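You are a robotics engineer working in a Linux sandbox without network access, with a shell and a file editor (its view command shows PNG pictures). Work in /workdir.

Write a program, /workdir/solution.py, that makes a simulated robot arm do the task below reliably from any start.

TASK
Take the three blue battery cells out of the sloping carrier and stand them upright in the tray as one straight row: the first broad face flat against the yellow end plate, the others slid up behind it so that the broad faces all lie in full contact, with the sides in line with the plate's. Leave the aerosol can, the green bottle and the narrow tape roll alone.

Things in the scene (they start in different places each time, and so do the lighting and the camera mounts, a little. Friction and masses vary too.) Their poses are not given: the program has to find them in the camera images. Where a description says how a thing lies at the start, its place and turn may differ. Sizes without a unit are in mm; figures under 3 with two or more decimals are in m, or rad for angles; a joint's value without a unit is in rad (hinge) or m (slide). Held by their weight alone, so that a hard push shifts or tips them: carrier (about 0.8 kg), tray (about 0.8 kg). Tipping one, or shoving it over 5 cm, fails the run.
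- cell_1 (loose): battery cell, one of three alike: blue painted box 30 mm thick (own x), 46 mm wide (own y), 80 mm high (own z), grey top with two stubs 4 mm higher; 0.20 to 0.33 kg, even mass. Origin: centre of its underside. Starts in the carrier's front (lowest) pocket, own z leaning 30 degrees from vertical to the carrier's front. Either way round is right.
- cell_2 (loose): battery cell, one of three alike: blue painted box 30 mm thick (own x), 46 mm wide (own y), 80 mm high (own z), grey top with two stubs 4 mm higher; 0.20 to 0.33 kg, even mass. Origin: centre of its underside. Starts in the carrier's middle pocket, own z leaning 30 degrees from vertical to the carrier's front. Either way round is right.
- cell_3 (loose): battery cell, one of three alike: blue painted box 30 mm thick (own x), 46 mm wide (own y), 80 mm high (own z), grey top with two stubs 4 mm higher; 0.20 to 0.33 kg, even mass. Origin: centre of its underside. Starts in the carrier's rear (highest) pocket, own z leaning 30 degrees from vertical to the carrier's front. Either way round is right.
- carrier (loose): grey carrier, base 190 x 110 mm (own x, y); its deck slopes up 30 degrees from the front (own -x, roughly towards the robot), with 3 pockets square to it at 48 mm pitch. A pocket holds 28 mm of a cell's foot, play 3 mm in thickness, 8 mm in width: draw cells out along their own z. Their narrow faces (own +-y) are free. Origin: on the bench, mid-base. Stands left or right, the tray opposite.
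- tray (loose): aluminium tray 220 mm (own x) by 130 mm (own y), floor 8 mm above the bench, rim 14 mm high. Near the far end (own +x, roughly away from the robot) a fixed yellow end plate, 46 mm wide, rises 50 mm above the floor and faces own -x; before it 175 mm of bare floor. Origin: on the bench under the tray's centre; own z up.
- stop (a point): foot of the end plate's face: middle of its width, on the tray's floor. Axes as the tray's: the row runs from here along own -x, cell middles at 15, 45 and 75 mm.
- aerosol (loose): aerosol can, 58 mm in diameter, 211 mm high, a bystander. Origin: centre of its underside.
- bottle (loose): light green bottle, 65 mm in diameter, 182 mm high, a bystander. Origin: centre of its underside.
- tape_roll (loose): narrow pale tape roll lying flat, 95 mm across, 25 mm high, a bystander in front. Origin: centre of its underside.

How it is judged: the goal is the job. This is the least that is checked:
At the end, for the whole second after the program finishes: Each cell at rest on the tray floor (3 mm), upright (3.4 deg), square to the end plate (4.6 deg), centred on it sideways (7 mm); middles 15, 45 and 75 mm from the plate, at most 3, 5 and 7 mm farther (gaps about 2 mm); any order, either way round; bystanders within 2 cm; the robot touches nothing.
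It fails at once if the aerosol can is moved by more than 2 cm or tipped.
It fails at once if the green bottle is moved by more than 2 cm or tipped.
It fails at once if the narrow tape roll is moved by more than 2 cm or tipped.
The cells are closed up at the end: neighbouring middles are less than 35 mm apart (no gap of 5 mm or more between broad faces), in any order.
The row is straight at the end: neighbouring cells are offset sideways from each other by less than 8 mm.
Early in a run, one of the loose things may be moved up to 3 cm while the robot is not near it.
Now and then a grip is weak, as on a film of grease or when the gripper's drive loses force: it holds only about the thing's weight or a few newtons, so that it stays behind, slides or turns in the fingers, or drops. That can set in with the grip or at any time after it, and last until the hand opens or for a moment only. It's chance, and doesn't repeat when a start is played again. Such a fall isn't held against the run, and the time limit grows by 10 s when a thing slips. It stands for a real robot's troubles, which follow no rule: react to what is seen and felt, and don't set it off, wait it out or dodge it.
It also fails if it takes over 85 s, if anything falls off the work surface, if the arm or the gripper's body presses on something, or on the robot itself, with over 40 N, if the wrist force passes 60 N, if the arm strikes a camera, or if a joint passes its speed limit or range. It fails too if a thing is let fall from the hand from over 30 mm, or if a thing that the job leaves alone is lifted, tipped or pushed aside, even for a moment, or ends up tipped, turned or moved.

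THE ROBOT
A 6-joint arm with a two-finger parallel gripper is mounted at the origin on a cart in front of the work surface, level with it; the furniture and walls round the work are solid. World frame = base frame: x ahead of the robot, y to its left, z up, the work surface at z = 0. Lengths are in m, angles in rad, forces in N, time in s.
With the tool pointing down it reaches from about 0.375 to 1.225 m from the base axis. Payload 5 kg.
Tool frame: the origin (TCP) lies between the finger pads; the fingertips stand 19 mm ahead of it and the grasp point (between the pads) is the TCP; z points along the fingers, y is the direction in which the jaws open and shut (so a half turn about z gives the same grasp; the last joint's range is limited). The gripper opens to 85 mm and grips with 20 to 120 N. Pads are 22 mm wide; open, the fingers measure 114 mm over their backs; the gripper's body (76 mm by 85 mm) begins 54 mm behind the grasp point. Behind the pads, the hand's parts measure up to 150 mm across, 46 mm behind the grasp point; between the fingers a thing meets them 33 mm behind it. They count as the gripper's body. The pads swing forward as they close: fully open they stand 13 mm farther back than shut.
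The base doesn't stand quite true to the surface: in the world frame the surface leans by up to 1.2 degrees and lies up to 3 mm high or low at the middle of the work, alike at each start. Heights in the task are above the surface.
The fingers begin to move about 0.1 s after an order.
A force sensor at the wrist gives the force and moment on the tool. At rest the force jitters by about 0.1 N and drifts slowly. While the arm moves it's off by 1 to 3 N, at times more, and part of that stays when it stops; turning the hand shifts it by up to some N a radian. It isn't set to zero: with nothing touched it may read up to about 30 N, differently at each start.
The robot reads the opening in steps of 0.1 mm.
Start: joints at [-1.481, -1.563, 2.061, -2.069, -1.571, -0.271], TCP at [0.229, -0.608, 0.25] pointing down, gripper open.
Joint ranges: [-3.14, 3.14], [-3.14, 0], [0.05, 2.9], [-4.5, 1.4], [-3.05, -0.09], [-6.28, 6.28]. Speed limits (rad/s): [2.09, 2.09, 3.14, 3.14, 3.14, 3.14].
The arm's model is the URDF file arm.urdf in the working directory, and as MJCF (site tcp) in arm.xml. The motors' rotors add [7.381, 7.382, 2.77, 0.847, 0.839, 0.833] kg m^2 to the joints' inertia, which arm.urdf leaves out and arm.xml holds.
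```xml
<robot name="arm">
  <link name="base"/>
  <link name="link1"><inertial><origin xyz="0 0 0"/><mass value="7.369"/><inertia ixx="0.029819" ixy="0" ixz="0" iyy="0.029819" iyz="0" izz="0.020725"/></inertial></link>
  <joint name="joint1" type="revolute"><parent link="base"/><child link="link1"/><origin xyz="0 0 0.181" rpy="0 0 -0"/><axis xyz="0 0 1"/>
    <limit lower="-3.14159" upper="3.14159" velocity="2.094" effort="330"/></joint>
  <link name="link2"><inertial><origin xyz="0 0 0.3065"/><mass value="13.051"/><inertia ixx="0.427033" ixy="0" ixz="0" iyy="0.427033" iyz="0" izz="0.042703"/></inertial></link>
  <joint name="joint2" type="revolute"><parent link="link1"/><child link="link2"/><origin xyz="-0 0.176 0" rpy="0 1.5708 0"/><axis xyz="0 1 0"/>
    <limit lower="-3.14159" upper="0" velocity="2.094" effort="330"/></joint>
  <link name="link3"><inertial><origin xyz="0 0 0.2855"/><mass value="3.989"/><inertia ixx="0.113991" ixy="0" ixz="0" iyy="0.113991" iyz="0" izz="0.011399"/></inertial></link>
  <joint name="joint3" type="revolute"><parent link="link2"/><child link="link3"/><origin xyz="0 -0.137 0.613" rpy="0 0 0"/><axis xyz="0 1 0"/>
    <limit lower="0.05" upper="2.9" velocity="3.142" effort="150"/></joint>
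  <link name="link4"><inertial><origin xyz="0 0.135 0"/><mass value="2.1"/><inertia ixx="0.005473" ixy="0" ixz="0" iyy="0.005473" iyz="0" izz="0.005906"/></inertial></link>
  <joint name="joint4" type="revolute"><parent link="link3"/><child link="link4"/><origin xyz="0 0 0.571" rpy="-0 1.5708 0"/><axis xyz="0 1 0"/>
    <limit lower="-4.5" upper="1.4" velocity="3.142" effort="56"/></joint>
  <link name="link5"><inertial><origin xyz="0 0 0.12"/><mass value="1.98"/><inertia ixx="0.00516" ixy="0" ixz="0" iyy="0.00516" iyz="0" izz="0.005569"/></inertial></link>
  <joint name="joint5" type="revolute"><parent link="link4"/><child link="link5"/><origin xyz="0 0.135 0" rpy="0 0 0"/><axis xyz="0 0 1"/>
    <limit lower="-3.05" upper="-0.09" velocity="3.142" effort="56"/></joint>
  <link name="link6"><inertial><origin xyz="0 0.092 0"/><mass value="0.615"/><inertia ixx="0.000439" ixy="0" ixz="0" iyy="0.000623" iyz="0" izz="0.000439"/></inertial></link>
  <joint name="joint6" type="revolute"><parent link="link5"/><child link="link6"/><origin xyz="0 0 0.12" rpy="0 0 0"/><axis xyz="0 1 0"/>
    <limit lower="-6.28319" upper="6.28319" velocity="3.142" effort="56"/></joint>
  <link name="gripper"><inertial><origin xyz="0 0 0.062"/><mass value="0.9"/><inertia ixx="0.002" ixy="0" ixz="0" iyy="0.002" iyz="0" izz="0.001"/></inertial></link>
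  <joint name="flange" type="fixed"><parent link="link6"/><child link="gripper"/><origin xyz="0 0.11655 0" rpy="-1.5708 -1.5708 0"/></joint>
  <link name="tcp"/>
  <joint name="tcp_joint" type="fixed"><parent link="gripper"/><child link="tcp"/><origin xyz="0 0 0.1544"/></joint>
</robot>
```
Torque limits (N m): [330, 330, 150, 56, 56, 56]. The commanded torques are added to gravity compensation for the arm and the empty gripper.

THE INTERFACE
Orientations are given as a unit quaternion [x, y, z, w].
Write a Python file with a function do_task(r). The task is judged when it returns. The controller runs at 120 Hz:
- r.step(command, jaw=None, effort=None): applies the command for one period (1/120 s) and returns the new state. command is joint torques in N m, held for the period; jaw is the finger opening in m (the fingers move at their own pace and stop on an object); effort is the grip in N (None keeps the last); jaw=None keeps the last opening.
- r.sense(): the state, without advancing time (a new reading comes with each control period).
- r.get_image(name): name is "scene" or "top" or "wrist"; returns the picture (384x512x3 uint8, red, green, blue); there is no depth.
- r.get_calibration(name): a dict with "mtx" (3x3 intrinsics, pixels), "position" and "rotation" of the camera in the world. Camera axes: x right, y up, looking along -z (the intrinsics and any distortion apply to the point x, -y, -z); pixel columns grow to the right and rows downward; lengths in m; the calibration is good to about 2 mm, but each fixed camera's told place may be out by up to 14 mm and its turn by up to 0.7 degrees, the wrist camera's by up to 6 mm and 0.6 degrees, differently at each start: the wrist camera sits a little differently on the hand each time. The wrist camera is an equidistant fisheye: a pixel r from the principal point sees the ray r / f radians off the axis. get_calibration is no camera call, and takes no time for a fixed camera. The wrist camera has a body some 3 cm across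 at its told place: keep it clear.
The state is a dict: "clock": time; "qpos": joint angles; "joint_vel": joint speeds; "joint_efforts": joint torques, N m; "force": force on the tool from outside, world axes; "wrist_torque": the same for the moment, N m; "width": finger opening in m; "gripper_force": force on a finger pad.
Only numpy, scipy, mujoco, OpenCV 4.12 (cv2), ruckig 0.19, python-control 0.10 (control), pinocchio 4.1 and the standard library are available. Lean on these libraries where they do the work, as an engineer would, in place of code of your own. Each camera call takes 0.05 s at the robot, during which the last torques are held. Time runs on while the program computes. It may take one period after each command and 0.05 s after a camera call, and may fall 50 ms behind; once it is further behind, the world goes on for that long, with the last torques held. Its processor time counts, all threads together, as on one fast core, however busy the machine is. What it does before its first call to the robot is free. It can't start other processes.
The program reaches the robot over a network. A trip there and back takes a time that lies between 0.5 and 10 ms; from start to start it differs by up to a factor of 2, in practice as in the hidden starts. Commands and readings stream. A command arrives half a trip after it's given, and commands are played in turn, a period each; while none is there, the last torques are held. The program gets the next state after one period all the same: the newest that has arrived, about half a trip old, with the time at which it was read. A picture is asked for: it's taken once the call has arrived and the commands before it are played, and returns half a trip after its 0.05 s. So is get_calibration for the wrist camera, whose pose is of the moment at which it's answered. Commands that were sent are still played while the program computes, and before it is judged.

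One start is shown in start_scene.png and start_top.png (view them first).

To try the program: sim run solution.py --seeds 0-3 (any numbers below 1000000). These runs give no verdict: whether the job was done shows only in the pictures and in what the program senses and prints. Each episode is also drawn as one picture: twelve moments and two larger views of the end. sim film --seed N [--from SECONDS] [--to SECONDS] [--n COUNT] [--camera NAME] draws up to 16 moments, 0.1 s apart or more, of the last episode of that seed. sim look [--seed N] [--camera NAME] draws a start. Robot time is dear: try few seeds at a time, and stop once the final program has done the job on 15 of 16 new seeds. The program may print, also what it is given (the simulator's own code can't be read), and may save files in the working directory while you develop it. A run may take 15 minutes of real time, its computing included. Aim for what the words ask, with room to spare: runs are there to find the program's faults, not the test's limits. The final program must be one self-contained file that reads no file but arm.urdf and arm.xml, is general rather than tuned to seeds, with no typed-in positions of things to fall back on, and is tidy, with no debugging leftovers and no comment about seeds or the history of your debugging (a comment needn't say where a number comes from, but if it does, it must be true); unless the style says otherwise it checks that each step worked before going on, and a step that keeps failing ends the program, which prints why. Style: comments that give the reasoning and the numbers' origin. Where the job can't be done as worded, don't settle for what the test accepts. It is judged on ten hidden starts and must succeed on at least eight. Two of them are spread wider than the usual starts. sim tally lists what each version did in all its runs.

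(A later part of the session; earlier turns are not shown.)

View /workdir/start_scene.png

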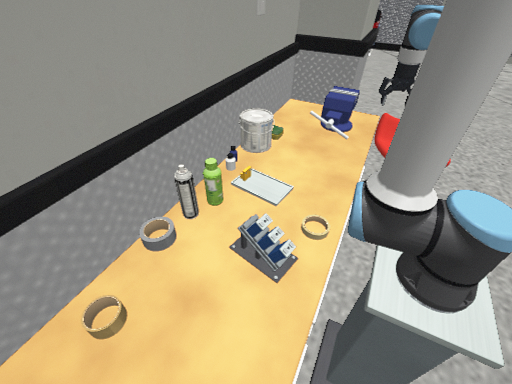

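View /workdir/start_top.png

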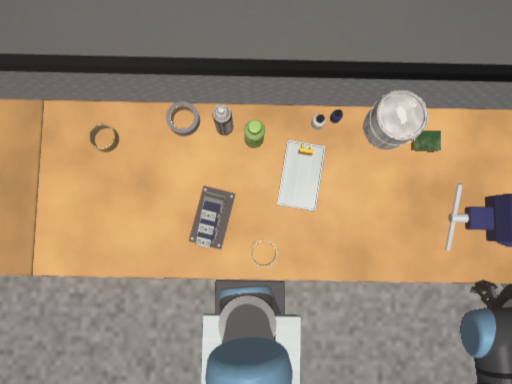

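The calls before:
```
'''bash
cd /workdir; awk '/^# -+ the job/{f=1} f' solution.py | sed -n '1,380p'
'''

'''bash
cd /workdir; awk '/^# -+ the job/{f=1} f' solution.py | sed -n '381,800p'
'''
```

```text
# ------------------------------------------------------------------ the job

DOWN = pose(turn=(0, np.pi, 0))  # tool down, jaws along y, camera on the -x side (towards the robot)
UP = np.array([0.0, 0.0, 1.0])
GRIP_HEIGHT = 18 * MM  # above the cell's middle: deep, yet 7 mm between the stubs and the palm
STEEPEST = 56 * DEG  # tool tilt beyond which the wrist gets too near the bench
STAND_OFF = 75 * MM  # from here the camera sees the whole cell between the open fingers
RUN_UP = 12 * MM  # a cell is stood this far behind its slot, clear of the row even if it rocks
CARRY_HEIGHT = 42 * MM  # low, to keep a fall short, but above the rim even if the cell slides down
BUMP = 15.0  # N: far above the force sensor's error in motion, far below the 40 N allowed

# `held` is the cell's pose in the tool frame; `lift` is the way out, as a world vector.
Grasp = namedtuple("Grasp", "tool held width opening lift")


def tilt(T):
    """Angle of the tool from straight down."""
    return angle(T[:3, 2], -UP)


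def moved(T, offset):
    return shift(*offset) @ T


def slot(k):
    """The k-th place of the row, in the tray's frame."""
    return shift(STOP - (k + 0.5) * THICK, 0, FLOOR + HIGH / 2)


def grasp_choices():
    """Ways to grip two opposite sides of a cell, as (cost, tool's pose in the cell's frame, width).

    The cost grows with the hand's lean from the cell's own axis: to stand the cell up, the
    hand must be tilted by just that much.
    """
    choices = []
    for quarter, lean in itertools.product(range(4), range(-165, 181, 15)):
        width, depth = (THICK, WIDE) if quarter % 2 else (WIDE, THICK)
        # On a lying cell the pads may move towards the hand, to keep their tips off the
        # bench, and towards the cell's middle, to get past whatever lies next to it.
        lying = 30 <= abs(lean) <= 150
        for inset, reach in itertools.product((depth / 2, 8 * MM, 4 * MM), (1, 0.3)) if lying else [(depth / 2, 1)]:
            where = (-np.sign(lean) * (depth / 2 - inset), 0, reach * GRIP_HEIGHT * (1 if abs(lean) <= 90 else -1))
            G = pose(turn=(0, 0, quarter * np.pi / 2)) @ pose(where, (0, np.pi - lean * DEG, 0))
            cost = abs(lean) * DEG + 0.6 * (quarter % 2) + 0.3 * (inset < 8 * MM) + 0.1 * (reach < 1)
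            cost += abs(lean) > 90 and inset > 8 * MM  # gripped by its foot, it will have to be laid down
            choices.append((cost, G, width))
    return choices


class Job:
    def __init__(self, robot):
        self.ruler, self.rng, self.choices = Ruler(), np.random.default_rng(0), grasp_choices()
        self.nearby = planar(40 * MM, 4 * MM, 12 * DEG, 2 * DEG)  # a thing may get moved by 3 cm
        self.robot, self.arm = robot, Arm(robot)
        self.idle = self.arm.idle
        self.tray = self.carrier = None
        self.obstacles = []
        self.cells = []  # where each was last seen at rest
        self.lost = set()  # cells that are no longer there
        self.holding = self.grasp = None  # which cell is in the hand, and how
        self.trouble_at = None  # where something went wrong, until the hand has looked round there
        self.grips = Counter()  # how often each cell was gripped: twice, if all goes well
        self.pressed = set()  # cells that were pushed home

    # ---- what is where

    def shapes(self, *without):
        """All that is known to rest on the bench, less any of "tray", "carrier" and cells by number."""
        bodies = [("tray", TRAY, self.tray), ("carrier", CARRIER, self.carrier)]
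        bodies += [(i, CELL, self.cells[i]) for i in self.resting()]
        return self.obstacles + [s for name, body, T in bodies if name not in without for s in placed(T, body)]

    def scenery(self, *without):
        """As shapes(), with the held cell: all that may hide something in a picture."""
        held = [] if self.holding in (None, *without) else placed(self.arm.tool() @ self.grasp.held, CELL)
        return self.shapes(*without) + held

    def resting(self):
        return [i for i in range(3) if i != self.holding and i not in self.lost]

    def in_tray(self, T):
        """A cell's x, y and yaw in the tray if it stands upright on its floor, else None."""
        L = inv(self.tray) @ T
        x, y, z = L[:3, 3]
        if angle(L[:3, 2], UP) < 6 * DEG and abs(z - FLOOR - HIGH / 2) < 5 * MM and abs(x) < 0.1 and abs(y) < 0.05:
            return x, y, (np.arctan2(L[1, 0], L[0, 0]) + np.pi / 2) % np.pi - np.pi / 2
        return None

    def standing(self, x, y=0.0, yaw=0.0, above=0.0):
        """The reverse of in_tray(): the pose of a cell on (or above) the tray's floor."""
        return self.tray @ pose((x, y, FLOOR + HIGH / 2 + above), (0, 0, yaw))

    def in_pocket(self, T):
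        return any(np.linalg.norm((inv(P) @ T)[:2, 3]) < 12 * MM and angle(P[:3, 2], T[:3, 2]) < 15 * DEG
                   for P in self.carrier @ np.array(POCKETS))

    def row(self):
        """The cells that are in place, from the plate on."""
        row = []
        for k in range(3):
            for i in self.pressed - self.lost - set(row):
                spot = self.in_tray(self.cells[i])
                # The limits allow for the camera's error; the push is what made the contact.
                if spot and np.all(np.abs(np.subtract(spot, (slot(k)[0, 3], 0, 0))) < (2 * MM, 2 * MM, 2 * DEG)):
                    row.append(i)
                    break
            else:
                break
        return row

    # ---- looking

    def look(self):
        image, tool = self.arm.picture("wrist")
        return View(image, self.mtx, tool @ self.mount, True, placed(tool, finger_shapes(self.arm.width)))

    def tool_of(self, view):
        return view.camera @ inv(self.mount)

    def calibrate(self):
        """Find the wrist camera's true place on the hand from the open pads in its picture."""
        told = self.robot.get_calibration("wrist")
        image, tool = self.arm.picture("wrist")
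        mount = inv(tool) @ pose(told["position"], Rotation.from_quat(told["rotation"]).as_rotvec())
        views = [View(image, told["mtx"], mount, True)]
        # Hang the pads on the told camera frame, so that their offset is the mount's error.
        pads = placed(inv(mount), finger_shapes(self.arm.width)[:4])
        T = sweep(views, pads, mount @ pose(grid((9 * MM, 1.5 * MM), (9 * MM, 1.5 * MM), (6 * MM, 3 * MM))), [], self.idle)
        T, share = fit_outline(views, pads, T, [], mount, spread([4] * 3, [0.35] * 3), self.idle)
        if share < 0.5:
            raise Setback("the wrist camera does not show the finger pads where they should be")
        self.mtx, self.mount = told["mtx"], mount @ inv(T) @ mount

    def refit(self, name, views, first=False):
        """Update the tray's or the carrier's pose, and that of the cells in it. False if not seen."""
        old = getattr(self, name)
        body, inside = (TRAY, self.in_tray) if name == "tray" else (CARRIER, self.in_pocket)
        riders = [i for i in self.resting() if inside(self.cells[i])]
        others = self.scenery(name, *riders)
        body = body + [s._replace(material=UNKNOWN) for i in riders for s in placed(inv(old) @ self.cells[i], CELL)]
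        # At first the top camera's error (3 cm) comes on top, and the bench's lean is unknown.
        moves = planar(65 * MM, 5 * MM, 15 * DEG, 3 * DEG) if first else self.nearby
        sigma = spread((10, 10, 5), (2, 2, 4)) if first else spread((5, 5, 2), (0.5, 0.8, 3))
        T = sweep(views, body, old @ moves, others, self.idle)
        T, share = fit_outline(views, body, T, others, T, sigma, self.idle)
        if share < 0.55:
            return False
        setattr(self, name, T)
        for i in riders:
            self.cells[i] = T @ inv(old) @ self.cells[i]
        return True

    def fit_cell(self, i, views, guess, sigma):
        """Cell i's pose near `guess`, by colour and then by outline; None if it is not there."""
        others = self.scenery(i)
        evidence = Evidence(views, guess[:3, 3], 55 * MM + sigma[:3].max(), others, self.rng)
        rough, _ = climb(evidence, guess, sigma, self.rng, self.idle)
        T, share = max((fit_outline(views, CELL, start, others, guess, sigma, self.idle) for start in (rough, guess)),
                       key=lambda fit: fit[1])
        return T if share > 0.55 and evidence.contradiction(T) < 0.2 else None

    def confirm(self, i, views):
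        """Resting cell i's pose if it is about where it was last seen, else None."""
        guess, sigma = self.cells[i], spread([3] * 3, [3] * 3)
        seat = min(self.carrier @ np.array(POCKETS), key=lambda P: np.linalg.norm((P - guess)[:3, 3]))
        if spot := self.in_tray(guess):  # it can only have slid or turned on the floor
            guess, sigma = self.standing(*spot), spread((4, 4, 0.5), (0.2, 0.2, 4))
        elif self.in_pocket(guess) and abs((inv(seat) @ guess)[2, 3]) < 4 * MM:  # it has only the pocket's play
            guess, sigma = seat, spread((1.5, 3, 0.7), (0.7, 1.5, 2))
        T = self.fit_cell(i, views, guess, sigma)
        if T is None or any(np.linalg.norm((T - self.cells[j])[:3, 3]) < 0.8 * THICK for j in self.resting() if j != i):
            return None
        return T

    def track(self, i, views):
        T = self.confirm(i, views)
        if T is None:
            self.trouble_at = self.cells[i][:3, 3]
            raise Setback("a cell is not where it was expected")
        self.cells[i] = T

    def check_grip(self, view):
        """Measure the cell in the hand; returns how far its foot has moved there."""
        tool, before = self.tool_of(view), self.grasp.held
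        # Between parallel pads it can only slide along them and turn about the jaws' axis.
        free = abs(before[1, :3]) < 0.7
        for slide, turn in ((6, 6), (18, 30)):
            sigma = spread(np.where(free, slide, 0.7), np.where(free, 0.5, turn))
            T = self.fit_cell(self.holding, [view], tool @ before, sigma)
            if T is not None:
                self.grasp = self.grasp._replace(held=inv(tool) @ T)
                return np.linalg.norm(((self.grasp.held - before) @ (0, 0, -HIGH / 2, 1))[[0, 2]])
        return np.inf

    def view_from(self, target, azimuth=0.0, slant=0.0, distance=0.24):
        """Move the camera to look at a point from above, or at a slant from one side."""
        lean = pose(target, slant * np.array([-np.sin(azimuth), np.cos(azimuth), 0]))
        # The offset puts the target mid-picture, clear of the fingers.
        self.travel(lean @ DOWN @ shift(-0.03, 0.015, -distance))
        return self.look()

    def explore(self):
        """Calibrate the wrist camera and find everything."""
        self.calibrate()
        told, (image, _) = self.robot.get_calibration("top"), self.arm.picture("top")
        camera = pose(told["position"], Rotation.from_quat(told["rotation"]).as_rotvec())
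        chart = BenchMap(View(image, told["mtx"], camera, False))
        self.tray = chart.find(0.22, 0.13, [LIGHT], self.idle)
        self.carrier = chart.find(0.19, 0.11, [DARK, BLUE], self.idle)
        self.cells = [self.carrier @ P for P in POCKETS]
        rough = np.array([self.tray, self.carrier])
        obstacles = chart.obstacles([placed(self.tray, TRAY), self.shapes("tray")])
        self.obstacles = obstacles
        for name in ("tray", "carrier"):
            for distance in (0.25, 0.33):  # both above the tallest obstacle
                view = self.view_from(getattr(self, name)[:3, 3] * (1, 1, 0), distance=distance)
                if self.refit(name, [view], first=True) and self.refit(name, [view]):
                    break
            else:
                raise Setback(f"the wrist camera does not find the {name}")
        # The two corrections show the top camera's error, unless one of the two was moved meanwhile.
        errors = (np.array([self.tray, self.carrier]) - rough)[:, :3, 3] * (1, 1, 0)
        agree = np.linalg.norm(errors[0] - errors[1]) < 15 * MM
        self.obstacles = placed(shift(*(errors.mean(0) if agree else min(errors, key=np.linalg.norm))), obstacles)
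        self.obstacles.append(box(150, 150, 150, frame=shift(*self.robot.get_calibration("scene")["position"])))

    def recheck(self, views):
        """Update all that these views show; cells that are not where they were count as lost."""
        for name in ("tray", "carrier"):
            self.refit(name, views)
        found = {}
        for i, T in enumerate(self.cells):
            # Only views that show a good piece of a cell's outline, from near by, can judge it.
            telling = [view for view in views if np.linalg.norm(view.origin - T[:3, 3]) < 0.45
                       and len(outline(view, CELL, T, self.scenery(i)).points) >= 16]
            if telling:
                found[i] = self.confirm(i, telling)
        for i, T in found.items():
            if T is None:
                self.lost.add(i)
            else:
                # From this far a cell is placed less well than it was from close by.
                change = inv(self.cells[i]) @ T
                if np.linalg.norm(change[:3, 3]) > 1.8 * MM or angle(change[:3, 0], np.eye(3)[0]) > 2 * DEG:
                    self.cells[i] = T
                self.lost.discard(i)

    def new_view(self, target, earlier=(), distance=0.23):
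        """Look at a point from a reachable side unlike those of the `earlier` views.

        The first look is slanted, as an upright cell shows no blue from straight above.
        """
        side = 1 if self.arm.tool()[1, 3] > target[1] else -1
        ways = [(side * azimuth * DEG, 28 * DEG) for azimuth in (115, -115, 80, -80, 180, 40, -40, 0)]
        for farther, (azimuth, slant) in itertools.product((0, 0.08), [(0, 0)] + ways if earlier else ways):
            towards = np.array([np.sin(slant) * np.cos(azimuth), np.sin(slant) * np.sin(azimuth), np.cos(slant)])
            if all(angle(towards, -self.tool_of(view)[:3, 2]) > 24 * DEG for view in earlier):
                try:
                    return self.view_from(target, azimuth, slant, distance + farther)
                except Unreachable:
                    pass
        raise Unreachable("the camera cannot get a view")

    def locate(self, i, views, near):
        """Find lost cell i, lying any way, near a point."""
        others = self.scenery(i)
        evidence = Evidence(views, near, 85 * MM, others, self.rng, 900)
        # Start along the first view's line of sight, as the height is not known.
        sight = unit(views[0].origin - near)
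        starts = pose(near + self.rng.normal(0, 8 * MM, (3072, 3)) + np.outer(self.rng.uniform(-0.02, 0.07, 3072), sight),
                      Rotation.random(3072, random_state=self.rng).as_rotvec())
        gains = []
        for batch in np.split(starts, 24):
            gains.extend(evidence.gain(batch))
            self.idle()
        found = [climb(evidence, T, spread([7] * 3, [15] * 3), self.rng, self.idle, 6)
                 for T in starts[np.argsort(gains)[-6:]]]
        rough = max(found, key=lambda f: f[1])[0]
        # A box looks much the same end for end or rolled a quarter turn; try these too.
        evidence = Evidence(views, rough[:3, 3], 60 * MM, others, self.rng)
        found = [climb(evidence, rough @ pose(turn=(flip, 0, 0)) @ pose(turn=(0, 0, roll)),
                       spread([4] * 3, (6, 6, 15)), self.rng, self.idle, 6)
                 for flip in (0, np.pi) for roll in (0, np.pi / 2)]
        rough = max(found, key=lambda f: f[1])[0]
        T = self.fit_cell(i, views, rough, spread([3] * 3, [5] * 3))
        if T is not None:
            self.cells[i] = T
            self.lost.discard(i)

    def survey(self):
        """After trouble: look again at everything near it, and find every lost cell."""
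        self.arm.jaw = OPEN if self.arm.width < THICK / 2 else self.arm.jaw
        self.withdraw()
        middle = (self.tray[:3, 3] + self.carrier[:3, 3]) / 2
        spots = [self.trouble_at, self.tray[:3, 3], self.carrier[:3, 3], middle]
        for spot, distance in zip(spots, (0.27, 0.29, 0.29, 0.42)):
            view = self.new_view(spot * (1, 1, 0), distance=distance)
            self.recheck([view])
            for _ in range(len(self.lost)):
                near = stray_blue(view, self.scenery(), 30 * MM) if self.lost else None
                if near is not None:
                    views = [view]
                    while len(views) < 3:
                        views.append(self.new_view(near, views))
                    self.locate(min(self.lost), views, near)
                    self.recheck(views)
            if not self.lost:
                self.trouble_at = None
                return
        raise Setback("a cell cannot be found")

    # ---- moving

    def solids(self, *without):
        """As shapes(), with the bench: the plane that tray and carrier stand on."""
        across = unit(self.carrier[:3, 3] - self.tray[:3, 3])
        normal = unit(self.tray[:3, 2] - across * (across @ self.tray[:3, 2]))
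        bench = box(1200, 3000, (-200, 0), frame=pose(self.tray[:3, 3], np.cross(UP, normal)))
        return self.shapes(*without) + [bench]

    def hand(self, width):
        """Fingers, body and camera, in the tool frame."""
        return finger_shapes(width) + HAND_BODY + [box(36, 36, (-20, 30), frame=self.mount)]

    def clearance(self, q, hand, solids, limit):
        """Least distance of arm and hand (shapes in the tool frame) from `solids` and from the arm."""
        self.idle()
        hand, links = placed(self.arm.tool(q), hand), self.arm.links(q)
        return min(self.ruler.gap(hand + links[2:], solids, limit),
                   self.ruler.gap(hand + links[4:], links[:2], limit), self.ruler.gap(hand, links[2:3], limit))

    def crowding(self, points):
        """A cost for TCP positions near bystanders: a sure berth for the hand, and room for a fall."""
        cost = 0.0
        for s in self.obstacles:
            tall = 2 * s.half[2] > 0.1
            if s.round and (tall or self.holding is not None):
                room = np.linalg.norm(points[:, :2] - s.pose[:2, 3], axis=1) - s.half[0]
                low = points[:, 2] < TALLEST + 0.03
                cost = np.maximum(cost, np.maximum((0.14 if tall else 0.08) - room, 0) * (low | (not tall)))
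        return float(np.mean(cost))

    def run(self, path, speed, accel, touch=None):
        """Follow a path, watching force and grip. `touch` = (direction, N) ends it, returning True."""
        arm, rest, events = self.arm, self.arm.force.copy(), []

        def stop():
            push = arm.force - rest
            if self.holding is not None and arm.width < self.grasp.width - 5 * MM:
                events.append("slip")
            elif touch is not None and -push @ touch[0] > touch[1]:
                events.append("touch")
            elif np.linalg.norm(push) > BUMP:
                events.append("bump")
            return bool(events)

        start = arm.q
        arm.follow(path, speed, accel, stop)
        if events == ["bump"]:  # back off the way the hand came
            here, back = arm.tool(), arm.tool(start)[:3, 3] - arm.tool()[:3, 3]
            retreat = arm.path(moved(here, back * min(1, 0.015 / max(np.linalg.norm(back), MM))))
            if retreat is not None:
                arm.follow(retreat, 0.1, 1.0, lambda: False)
            self.trouble_at = here[:3, 3]
            raise Setback("the hand bumped into something")
        self.check_held()
        return bool(events)

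    def check_held(self):
        if self.holding is not None and self.arm.width < self.grasp.width - 5 * MM:
            self.lost.add(self.holding)
            self.holding, self.trouble_at = None, self.arm.tool()[:3, 3]
            raise Setback("the cell slipped out of the fingers")

    def line(self, goal, speed=0.2, accel=1.0, touch=None):
        path = self.arm.path(goal)
        if path is None:
            raise Unreachable("a straight move is out of reach")
        return self.run(path, speed, accel, touch)
```

```text

    def travel(self, goal):
        """Move to a tool pose along the shortest of a family of curves that keeps clear of everything."""
        arm, laden = self.arm, self.holding is not None
        hand = self.hand(max(arm.width, arm.jaw)) + (placed(self.grasp.held, CELL) if laden else [])
        solids, end = self.solids(), arm.solve(goal)
        margins = [] if end is None else [self.clearance(q, hand, solids, 15 * MM) for q in (arm.q, end)]
        if end is None or margins[1] < MM:
            raise Unreachable("the goal is out of reach or taken")
        here = arm.tool()
        a, b = here[:3, 3], goal[:3, 3]
        along = np.linspace(0, 1, 30)
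        curves = []
        # Bezier curves, bowed towards or away from the robot. Those that rise leave and
        # arrive either upright or along the fingers, and turn the hand mostly on the way.
        ends = [(0 * UP, 0 * UP)] + [(rise * leave, rise * arrive) for rise in (0.03, 0.07, 0.14, 0.25)
                                     for leave, arrive in ((UP, UP), (-here[:3, 2], -goal[:3, 2]))]
        for (leave, arrive), bow in itertools.product(ends, (0, 0.04, -0.04, 0.09, -0.09, 0.15, -0.15)):
            knots = np.linspace(a, b, 6)
            if leave.any():
                knots[1], knots[4], knots[2:4, 2] = a + leave, b + arrive, max(a[2] + leave[2], b[2] + arrive[2])
            knots[2:4, 0] += bow
            points = BPoly(knots[:, None], [0, 1])(along)
            length = np.linalg.norm(np.diff(points, axis=0), axis=1).sum()
            turned = along ** 2 * (3 - 2 * along) if leave.any() else along
            curves.append((length + 12 * self.crowding(points), points, turned))
            self.idle()
        curves.sort(key=lambda curve: curve[0])
        for margin, (_, points, turned) in itertools.product((12 * MM, 4 * MM), curves):
            path = arm.path(goal, points, turned)
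            # The full margin holds but near an end that is itself in a tighter spot.
            near_ends = np.minimum(*(room - 1.5 * MM + 0.1 * np.linalg.norm(points - end, axis=1)
                                     for room, end in zip(margins, (a, b))))
            if path is not None and all(self.clearance(q, hand, solids, 15 * MM) > min(margin, need)
                                        for q, need in zip(path[1:], near_ends[1:])):
                # Gently with a cell, which then loads the grip by little more than its weight.
                self.run(path, *((0.35, 1.0) if laden else (0.6, 2.0)))
                return
        raise Unreachable("no clear way to the goal")

    # ---- handling

    def fits(self, tools, hand, solids, margin):
        """Whether the arm reaches all these tool poses with room to spare."""
        self.idle()
        if self.ruler.gap(placed(tools[0], hand), solids, 2 * margin) < margin:  # the quick test first
            return False
        joints = [self.arm.solve(T) for T in tools]
        return all(q is not None and self.clearance(q, hand, solids, 2 * margin) >= margin for q in joints)

    def plan_grasp(self, cell, others, most_lean=np.pi):
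        """The best grasp on a cell that is clear of `others`, or None."""
        solids = others + placed(cell, CELL)
        # A cell must leave its pocket along the pocket's axis; 50 mm puts its foot 22 mm clear.
        lift = 50 * MM * ((self.carrier @ SLOPE)[:3, 2] if self.in_pocket(cell) else UP)
        ranked = []
        for cost, G, width in self.choices:
            tool = cell @ G
            if tool[2, 2] < -np.cos(STEEPEST) and -G[2, 2] >= np.cos(most_lean):
                # A steep hand, a camera on the far side and nearness to bystanders count against it.
                wrist = apply(tool, np.array([[0, 0, -0.15]])) * (1, 1, 0)
                ranked.append((cost + 0.3 * tilt(tool) + 4 * max(tilt(tool) - 47 * DEG, 0) + 0.15 * tool[0, 0]
                               + 3 * self.crowding(wrist), tool, width))
        ranked.sort(key=lambda choice: choice[0])
        for margin, (_, tool, width) in itertools.product((2.5 * MM, MM), ranked):
            if self.fits([tool, moved(tool, lift)], self.hand(width), others, margin):
                approach = [tool @ shift(z=-back) for back in np.linspace(0, STAND_OFF, 4)]
                for opening in width + np.array([24 * MM, 12 * MM, 6 * MM]):
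                    if self.fits(approach, self.hand(opening), solids, margin):
                        return Grasp(tool, inv(tool) @ cell, width, opening, lift)
        return None

    def grasp_for(self, i):
        grasp = self.plan_grasp(self.cells[i], self.solids(i))
        if grasp is None:
            self.trouble_at = self.cells[i][:3, 3]
            raise Unreachable("there is no clear grasp on a cell")
        return grasp

    def close(self, i, grasp):
        self.arm.move_jaws(0.0)
        if abs(self.arm.width - grasp.width) > 3 * MM:
            self.arm.move_jaws(grasp.opening)
            self.trouble_at = self.cells[i][:3, 3]
            raise Setback("the fingers did not close on a cell")
        # The pads have centred the cell and squared it to themselves.
        held = grasp.held.copy()
        across = held[:3, abs(held[1, :3]).argmax()]
        held[:3, :3] = Rotation.from_rotvec(np.cross(across, (0, np.sign(across[1]), 0))).as_matrix() @ held[:3, :3]
        held[1, 3] = 0
        self.holding, self.grasp = i, grasp._replace(held=held)
        self.pressed.discard(i)
        self.grips[i] += 1

    def release(self):
        i, self.holding = self.holding, None
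        self.cells[i] = self.arm.tool(self.arm.state["qpos"]) @ self.grasp.held
        self.arm.move_jaws(self.grasp.width + 14 * MM)

    def withdraw(self):
        """Back the fingers out along their length or, failing that, upwards."""
        try:
            self.line(self.arm.tool() @ shift(z=-55 * MM), 0.3, 1.5)
        except Unreachable:
            self.line(moved(self.arm.tool(), 55 * MM * UP), 0.3, 1.5)

    def pick(self, i):
        """Grip cell i and lift it clear."""
        arm = self.arm
        for _ in range(3):  # aim, look from close by, and aim again if that changed much
            grasp = self.grasp_for(i)
            arm.jaw = grasp.opening
            self.travel(grasp.tool @ shift(z=-STAND_OFF))
            views = [self.look()]
            if self.in_pocket(self.cells[i]):
                self.refit("carrier", views)
            self.track(i, views)
            aimed, grasp = grasp, self.grasp_for(i)
            if abs(grasp.tool - aimed.tool)[:3, 3].max() < 6 * MM and abs(grasp.tool - aimed.tool).max() < 0.1:
                break
        else:
            raise Setback("a cell's measured pose does not settle")
        arm.jaw = grasp.opening
        self.line(grasp.tool)
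        self.close(i, grasp)
        # See whether it comes along while it can still simply be put back.
        self.line(moved(grasp.tool, 0.3 * grasp.lift), 0.1, 0.6)
        if self.check_grip(self.look()) > 7 * MM:
            self.check_held()
            rest = self.cells[i]
            self.line(grasp.tool, 0.03, touch=(-unit(grasp.lift), 4.0))
            self.release()
            self.cells[i], self.trouble_at = rest, rest[:3, 3]
            raise Setback("the cell did not come along")
        self.line(moved(grasp.tool, grasp.lift), 0.15, 0.8)

    def resting_places(self):
        """Poses in which the held cell could be put down, best first."""
        def turns(x, y, z, quarters, rest=(0, 0, 0)):
            cells = [self.tray @ pose((x, y, z), (0, 0, k * np.pi / 2)) @ pose(turn=rest) for k in quarters]
            # Prefer the hand, and then its camera, on the robot's side.
            return sorted(cells, key=lambda T: (T @ inv(self.grasp.held))[0] @ (0.3, 0, -1, 0))

        # In line with the row: close behind its slot or, if the hand needs room, farther back.
        for x in (slot(len(self.row()))[0, 3] - RUN_UP, -45 * MM, -70 * MM):
            yield from turns(x, 0, FLOOR + HIGH / 2, (0, 2))
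        # Failing that, anywhere with room for another grasp: upright or else (a cell
        # gripped by its foot cannot be stood up in one go) on a broad or a narrow face.
        here = (inv(self.tray) @ self.arm.tool())[:2, 3]
        spots = [(x, y) for x, y in here + sorted(grid((0.16, 0.04), (0.2, 0.04)), key=np.linalg.norm)
                 if self.roomy((self.tray @ (x, y, 0.02, 1))[:3])]
        rests = [((0, 0, 0), HIGH)] + [(sign * np.pi / 2 * np.eye(3)[axis], size)
                                       for axis, size in ((1, THICK), (0, WIDE)) for sign in (1, -1)]
        for rest, size in rests:
            yield from turns(-55 * MM, 0, FLOOR + size / 2, range(4), rest)
            for x, y in spots[:8]:
                yield from turns(x, y, size / 2, range(4), rest)

    def roomy(self, point):
        """Whether a point is 7 cm from everything, and no nearer the bench's edge than the work is."""
        self.idle()
        return (point[0] > min(self.tray[0, 3], self.carrier[0, 3]) - 0.03
                and self.ruler.gap([box(2, 2, 2, frame=shift(*point))], self.shapes(), 0.08) > 0.07)

    def plan_set_down(self):
        """Where to put the held cell: (its pose, the tool's pose there, the tool's pose before)."""
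        solids, held = self.solids(), self.grasp.held
        hand = self.hand(self.grasp.width + 14 * MM)
        laden = hand + placed(held, CELL)
        for cell in self.resting_places():
            tool, (x, y) = cell @ inv(held), (inv(self.tray) @ cell)[:2, 3]
            # Wait well behind the row, where the camera also sees the tray's near end.
            back = max(x + 45 * MM, 0) if abs(y) < MM else 0
            wait = moved(tool, CARRY_HEIGHT * UP - back * self.tray[:3, 0])
            if (tilt(tool) < STEEPEST + 6 * DEG and self.fits([tool], hand, solids, 2.5 * MM)
                    and self.fits([moved(tool, 8 * MM * UP), wait], laden, solids, 4 * MM)
                    # A cell left lying must be open to a grasp that can then stand it up.
                    and (cell[2, 2] > 0.9 or self.plan_grasp(cell, solids, 50 * DEG))):
                return cell, tool, wait
        raise Unreachable("there is no room to put the cell down")

    def put_down(self):
        """Carry the held cell to the tray and stand it there."""
        i = self.holding
        self.check_grip(self.look())
        self.check_held()
        self.travel(self.plan_set_down()[2])
        view = self.look()
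        self.check_grip(view)
        self.refit("tray", [view])
        self.check_held()
        cell, tool, wait = self.plan_set_down()
        if abs(wait - self.arm.tool())[:3, :3].max() > 0.1:  # it has turned in the fingers
            self.travel(wait)
        # The last 7 mm go by touch; an earlier touch means that it slid down meanwhile.
        early = self.line(moved(tool, 7 * MM * UP), 0.15, 0.8, touch=(-UP, 6.0))
        self.arm.hold(0.08)
        if not early and not self.line(moved(tool, -7 * MM * UP), 0.015, 0.4, touch=(-UP, 3.0)):
            self.line(wait)
            raise Setback("the cell did not meet the floor")
        self.release()
        rest = inv(cell) @ self.cells[i]
        self.cells[i] = cell @ shift(rest[0, 3], rest[1, 3])
        self.track(i, [self.look()])
        if not (self.slidable(i) and self.astride(i)):
            self.withdraw()

    def sliding_grasp(self, *spot, above=0.0):
        """The tool's pose for gripping, straight from above, a cell that stands in the tray."""
        return self.standing(*spot, above=above) @ shift(z=GRIP_HEIGHT) @ DOWN

    def astride(self, i):
        """Whether the open fingers are already about where they must be to slide cell i."""
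        off = inv(self.sliding_grasp(*self.in_tray(self.cells[i]))) @ self.arm.tool()
        return np.linalg.norm(off[:3, 3]) < 25 * MM and Rotation.from_matrix(off[:3, :3]).magnitude() < 20 * DEG

    def slidable(self, i):
        """Whether cell i stands in line with the row, not ahead of the next slot."""
        spot = self.in_tray(self.cells[i])
        return bool(spot) and spot[0] < slot(len(self.row()))[0, 3] + 5 * MM and abs(spot[1]) < 15 * MM and abs(spot[2]) < 20 * DEG

    def slide_up(self, i):
        """Grip standing cell i from above and slide it forward until it touches."""
        arm, k, tool_at = self.arm, len(self.row()), self.sliding_grasp
        if not self.astride(i):
            arm.jaw = WIDE + 24 * MM
            self.travel(tool_at(*self.in_tray(self.cells[i]), above=STAND_OFF))
            views = [self.look()]
            self.refit("tray", views)
            self.track(i, views)
            if not self.slidable(i):
                return
        x, y, yaw = self.in_tray(self.cells[i])
        tool, goal = tool_at(x, y, yaw), slot(k)[0, 3]
        self.line(tool)
        self.close(i, Grasp(tool, inv(tool) @ self.cells[i], WIDE, WIDE + 14 * MM, None))
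        # Skimming 1 mm above the floor keeps its friction out of the force. On a long way
        # the cell goes higher, as the floor's slope is only known to half a degree.
        start = goal - np.clip(goal - x, 4 * MM, 7 * MM)
        if start - x > 15 * MM:
            self.line(tool_at(start - 5 * MM, above=4 * MM), 0.12, 0.8)
        self.line(tool_at(start, above=MM), 0.08, 0.5)
        arm.hold(0.1)
        # The force must beat the friction of the cells ahead, to close any gap there too. On a
        # slick bench the tray gives way first, at 1 to 2 N; going 2 mm past the slot, twice the
        # camera's error, then makes sure of contact and hardly shifts the tray.
        self.line(tool_at(goal + 2 * MM, above=MM), 0.012, 0.3, touch=(self.tray[:3, 0], 3.0 + 1.5 * k))
        self.release()
        self.pressed.add(i)
        self.withdraw()
        self.line(moved(arm.tool(), 0.02 * UP - 0.04 * self.tray[:3, 0]), 0.3, 1.5)
        views = [self.look()]
        self.refit("tray", views)
        self.track(i, views)
        if i not in self.row():
            raise Setback("a cell did not end up in its slot")

    def inspect(self):
        """Look at the finished row from one side, where all three cells show."""
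        self.recheck([self.new_view((self.tray @ slot(1))[:3, 3], distance=0.2)])
        if len(self.row()) < 3:
            self.trouble_at = self.tray[:3, 3] if self.lost else None
            raise Setback("the row is not right at the last look")

    def next_cell(self):
        """Strays before the carrier's cells, as they may be in the way; and the front pocket first."""
        def rank(i):
            T = self.cells[i]
            if self.in_pocket(T):
                return 3, T[2, 3]
            x, y = (inv(self.tray) @ T)[:2, 3]
            return (1 if abs(x) < 0.13 and abs(y) < 0.08 else 2), -x

        return min(set(range(3)) - set(self.row()), key=rank)

    def advance(self):
        """Take the next step that the state of things calls for. True once the row is finished."""
        if self.holding is not None:
            self.put_down()
        elif self.trouble_at is not None:
            self.survey()
        elif len(self.row()) == 3:
            self.inspect()
            return True
        elif self.slidable(i := self.next_cell()):
            self.slide_up(i)
        else:
            self.pick(i)
        return False


def do_task(r):
    cv2.setNumThreads(1)
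    job = Job(r)
    try:
        job.explore()
    except Setback as setback:
        print(f"Stopped: {setback}.")
        return
    setbacks = Counter()
    while max([0, *setbacks.values()]) < 5 and max([0, *job.grips.values()]) < 10:
        try:
            if job.advance():
                print(f"The row is finished after {job.arm.state['clock']:.1f} s.")
                break
        except Setback as setback:
            setbacks[str(setback)] += 1
            print(f"At {job.arm.state['clock']:.1f} s: {setback}.")
    else:
        print("Stopped: the same step keeps failing, or one cell keeps needing another grip.")
    job.arm.hold(0.2)
    job.arm.send(job.arm.load)  # the last torque stays on after the program ends
```

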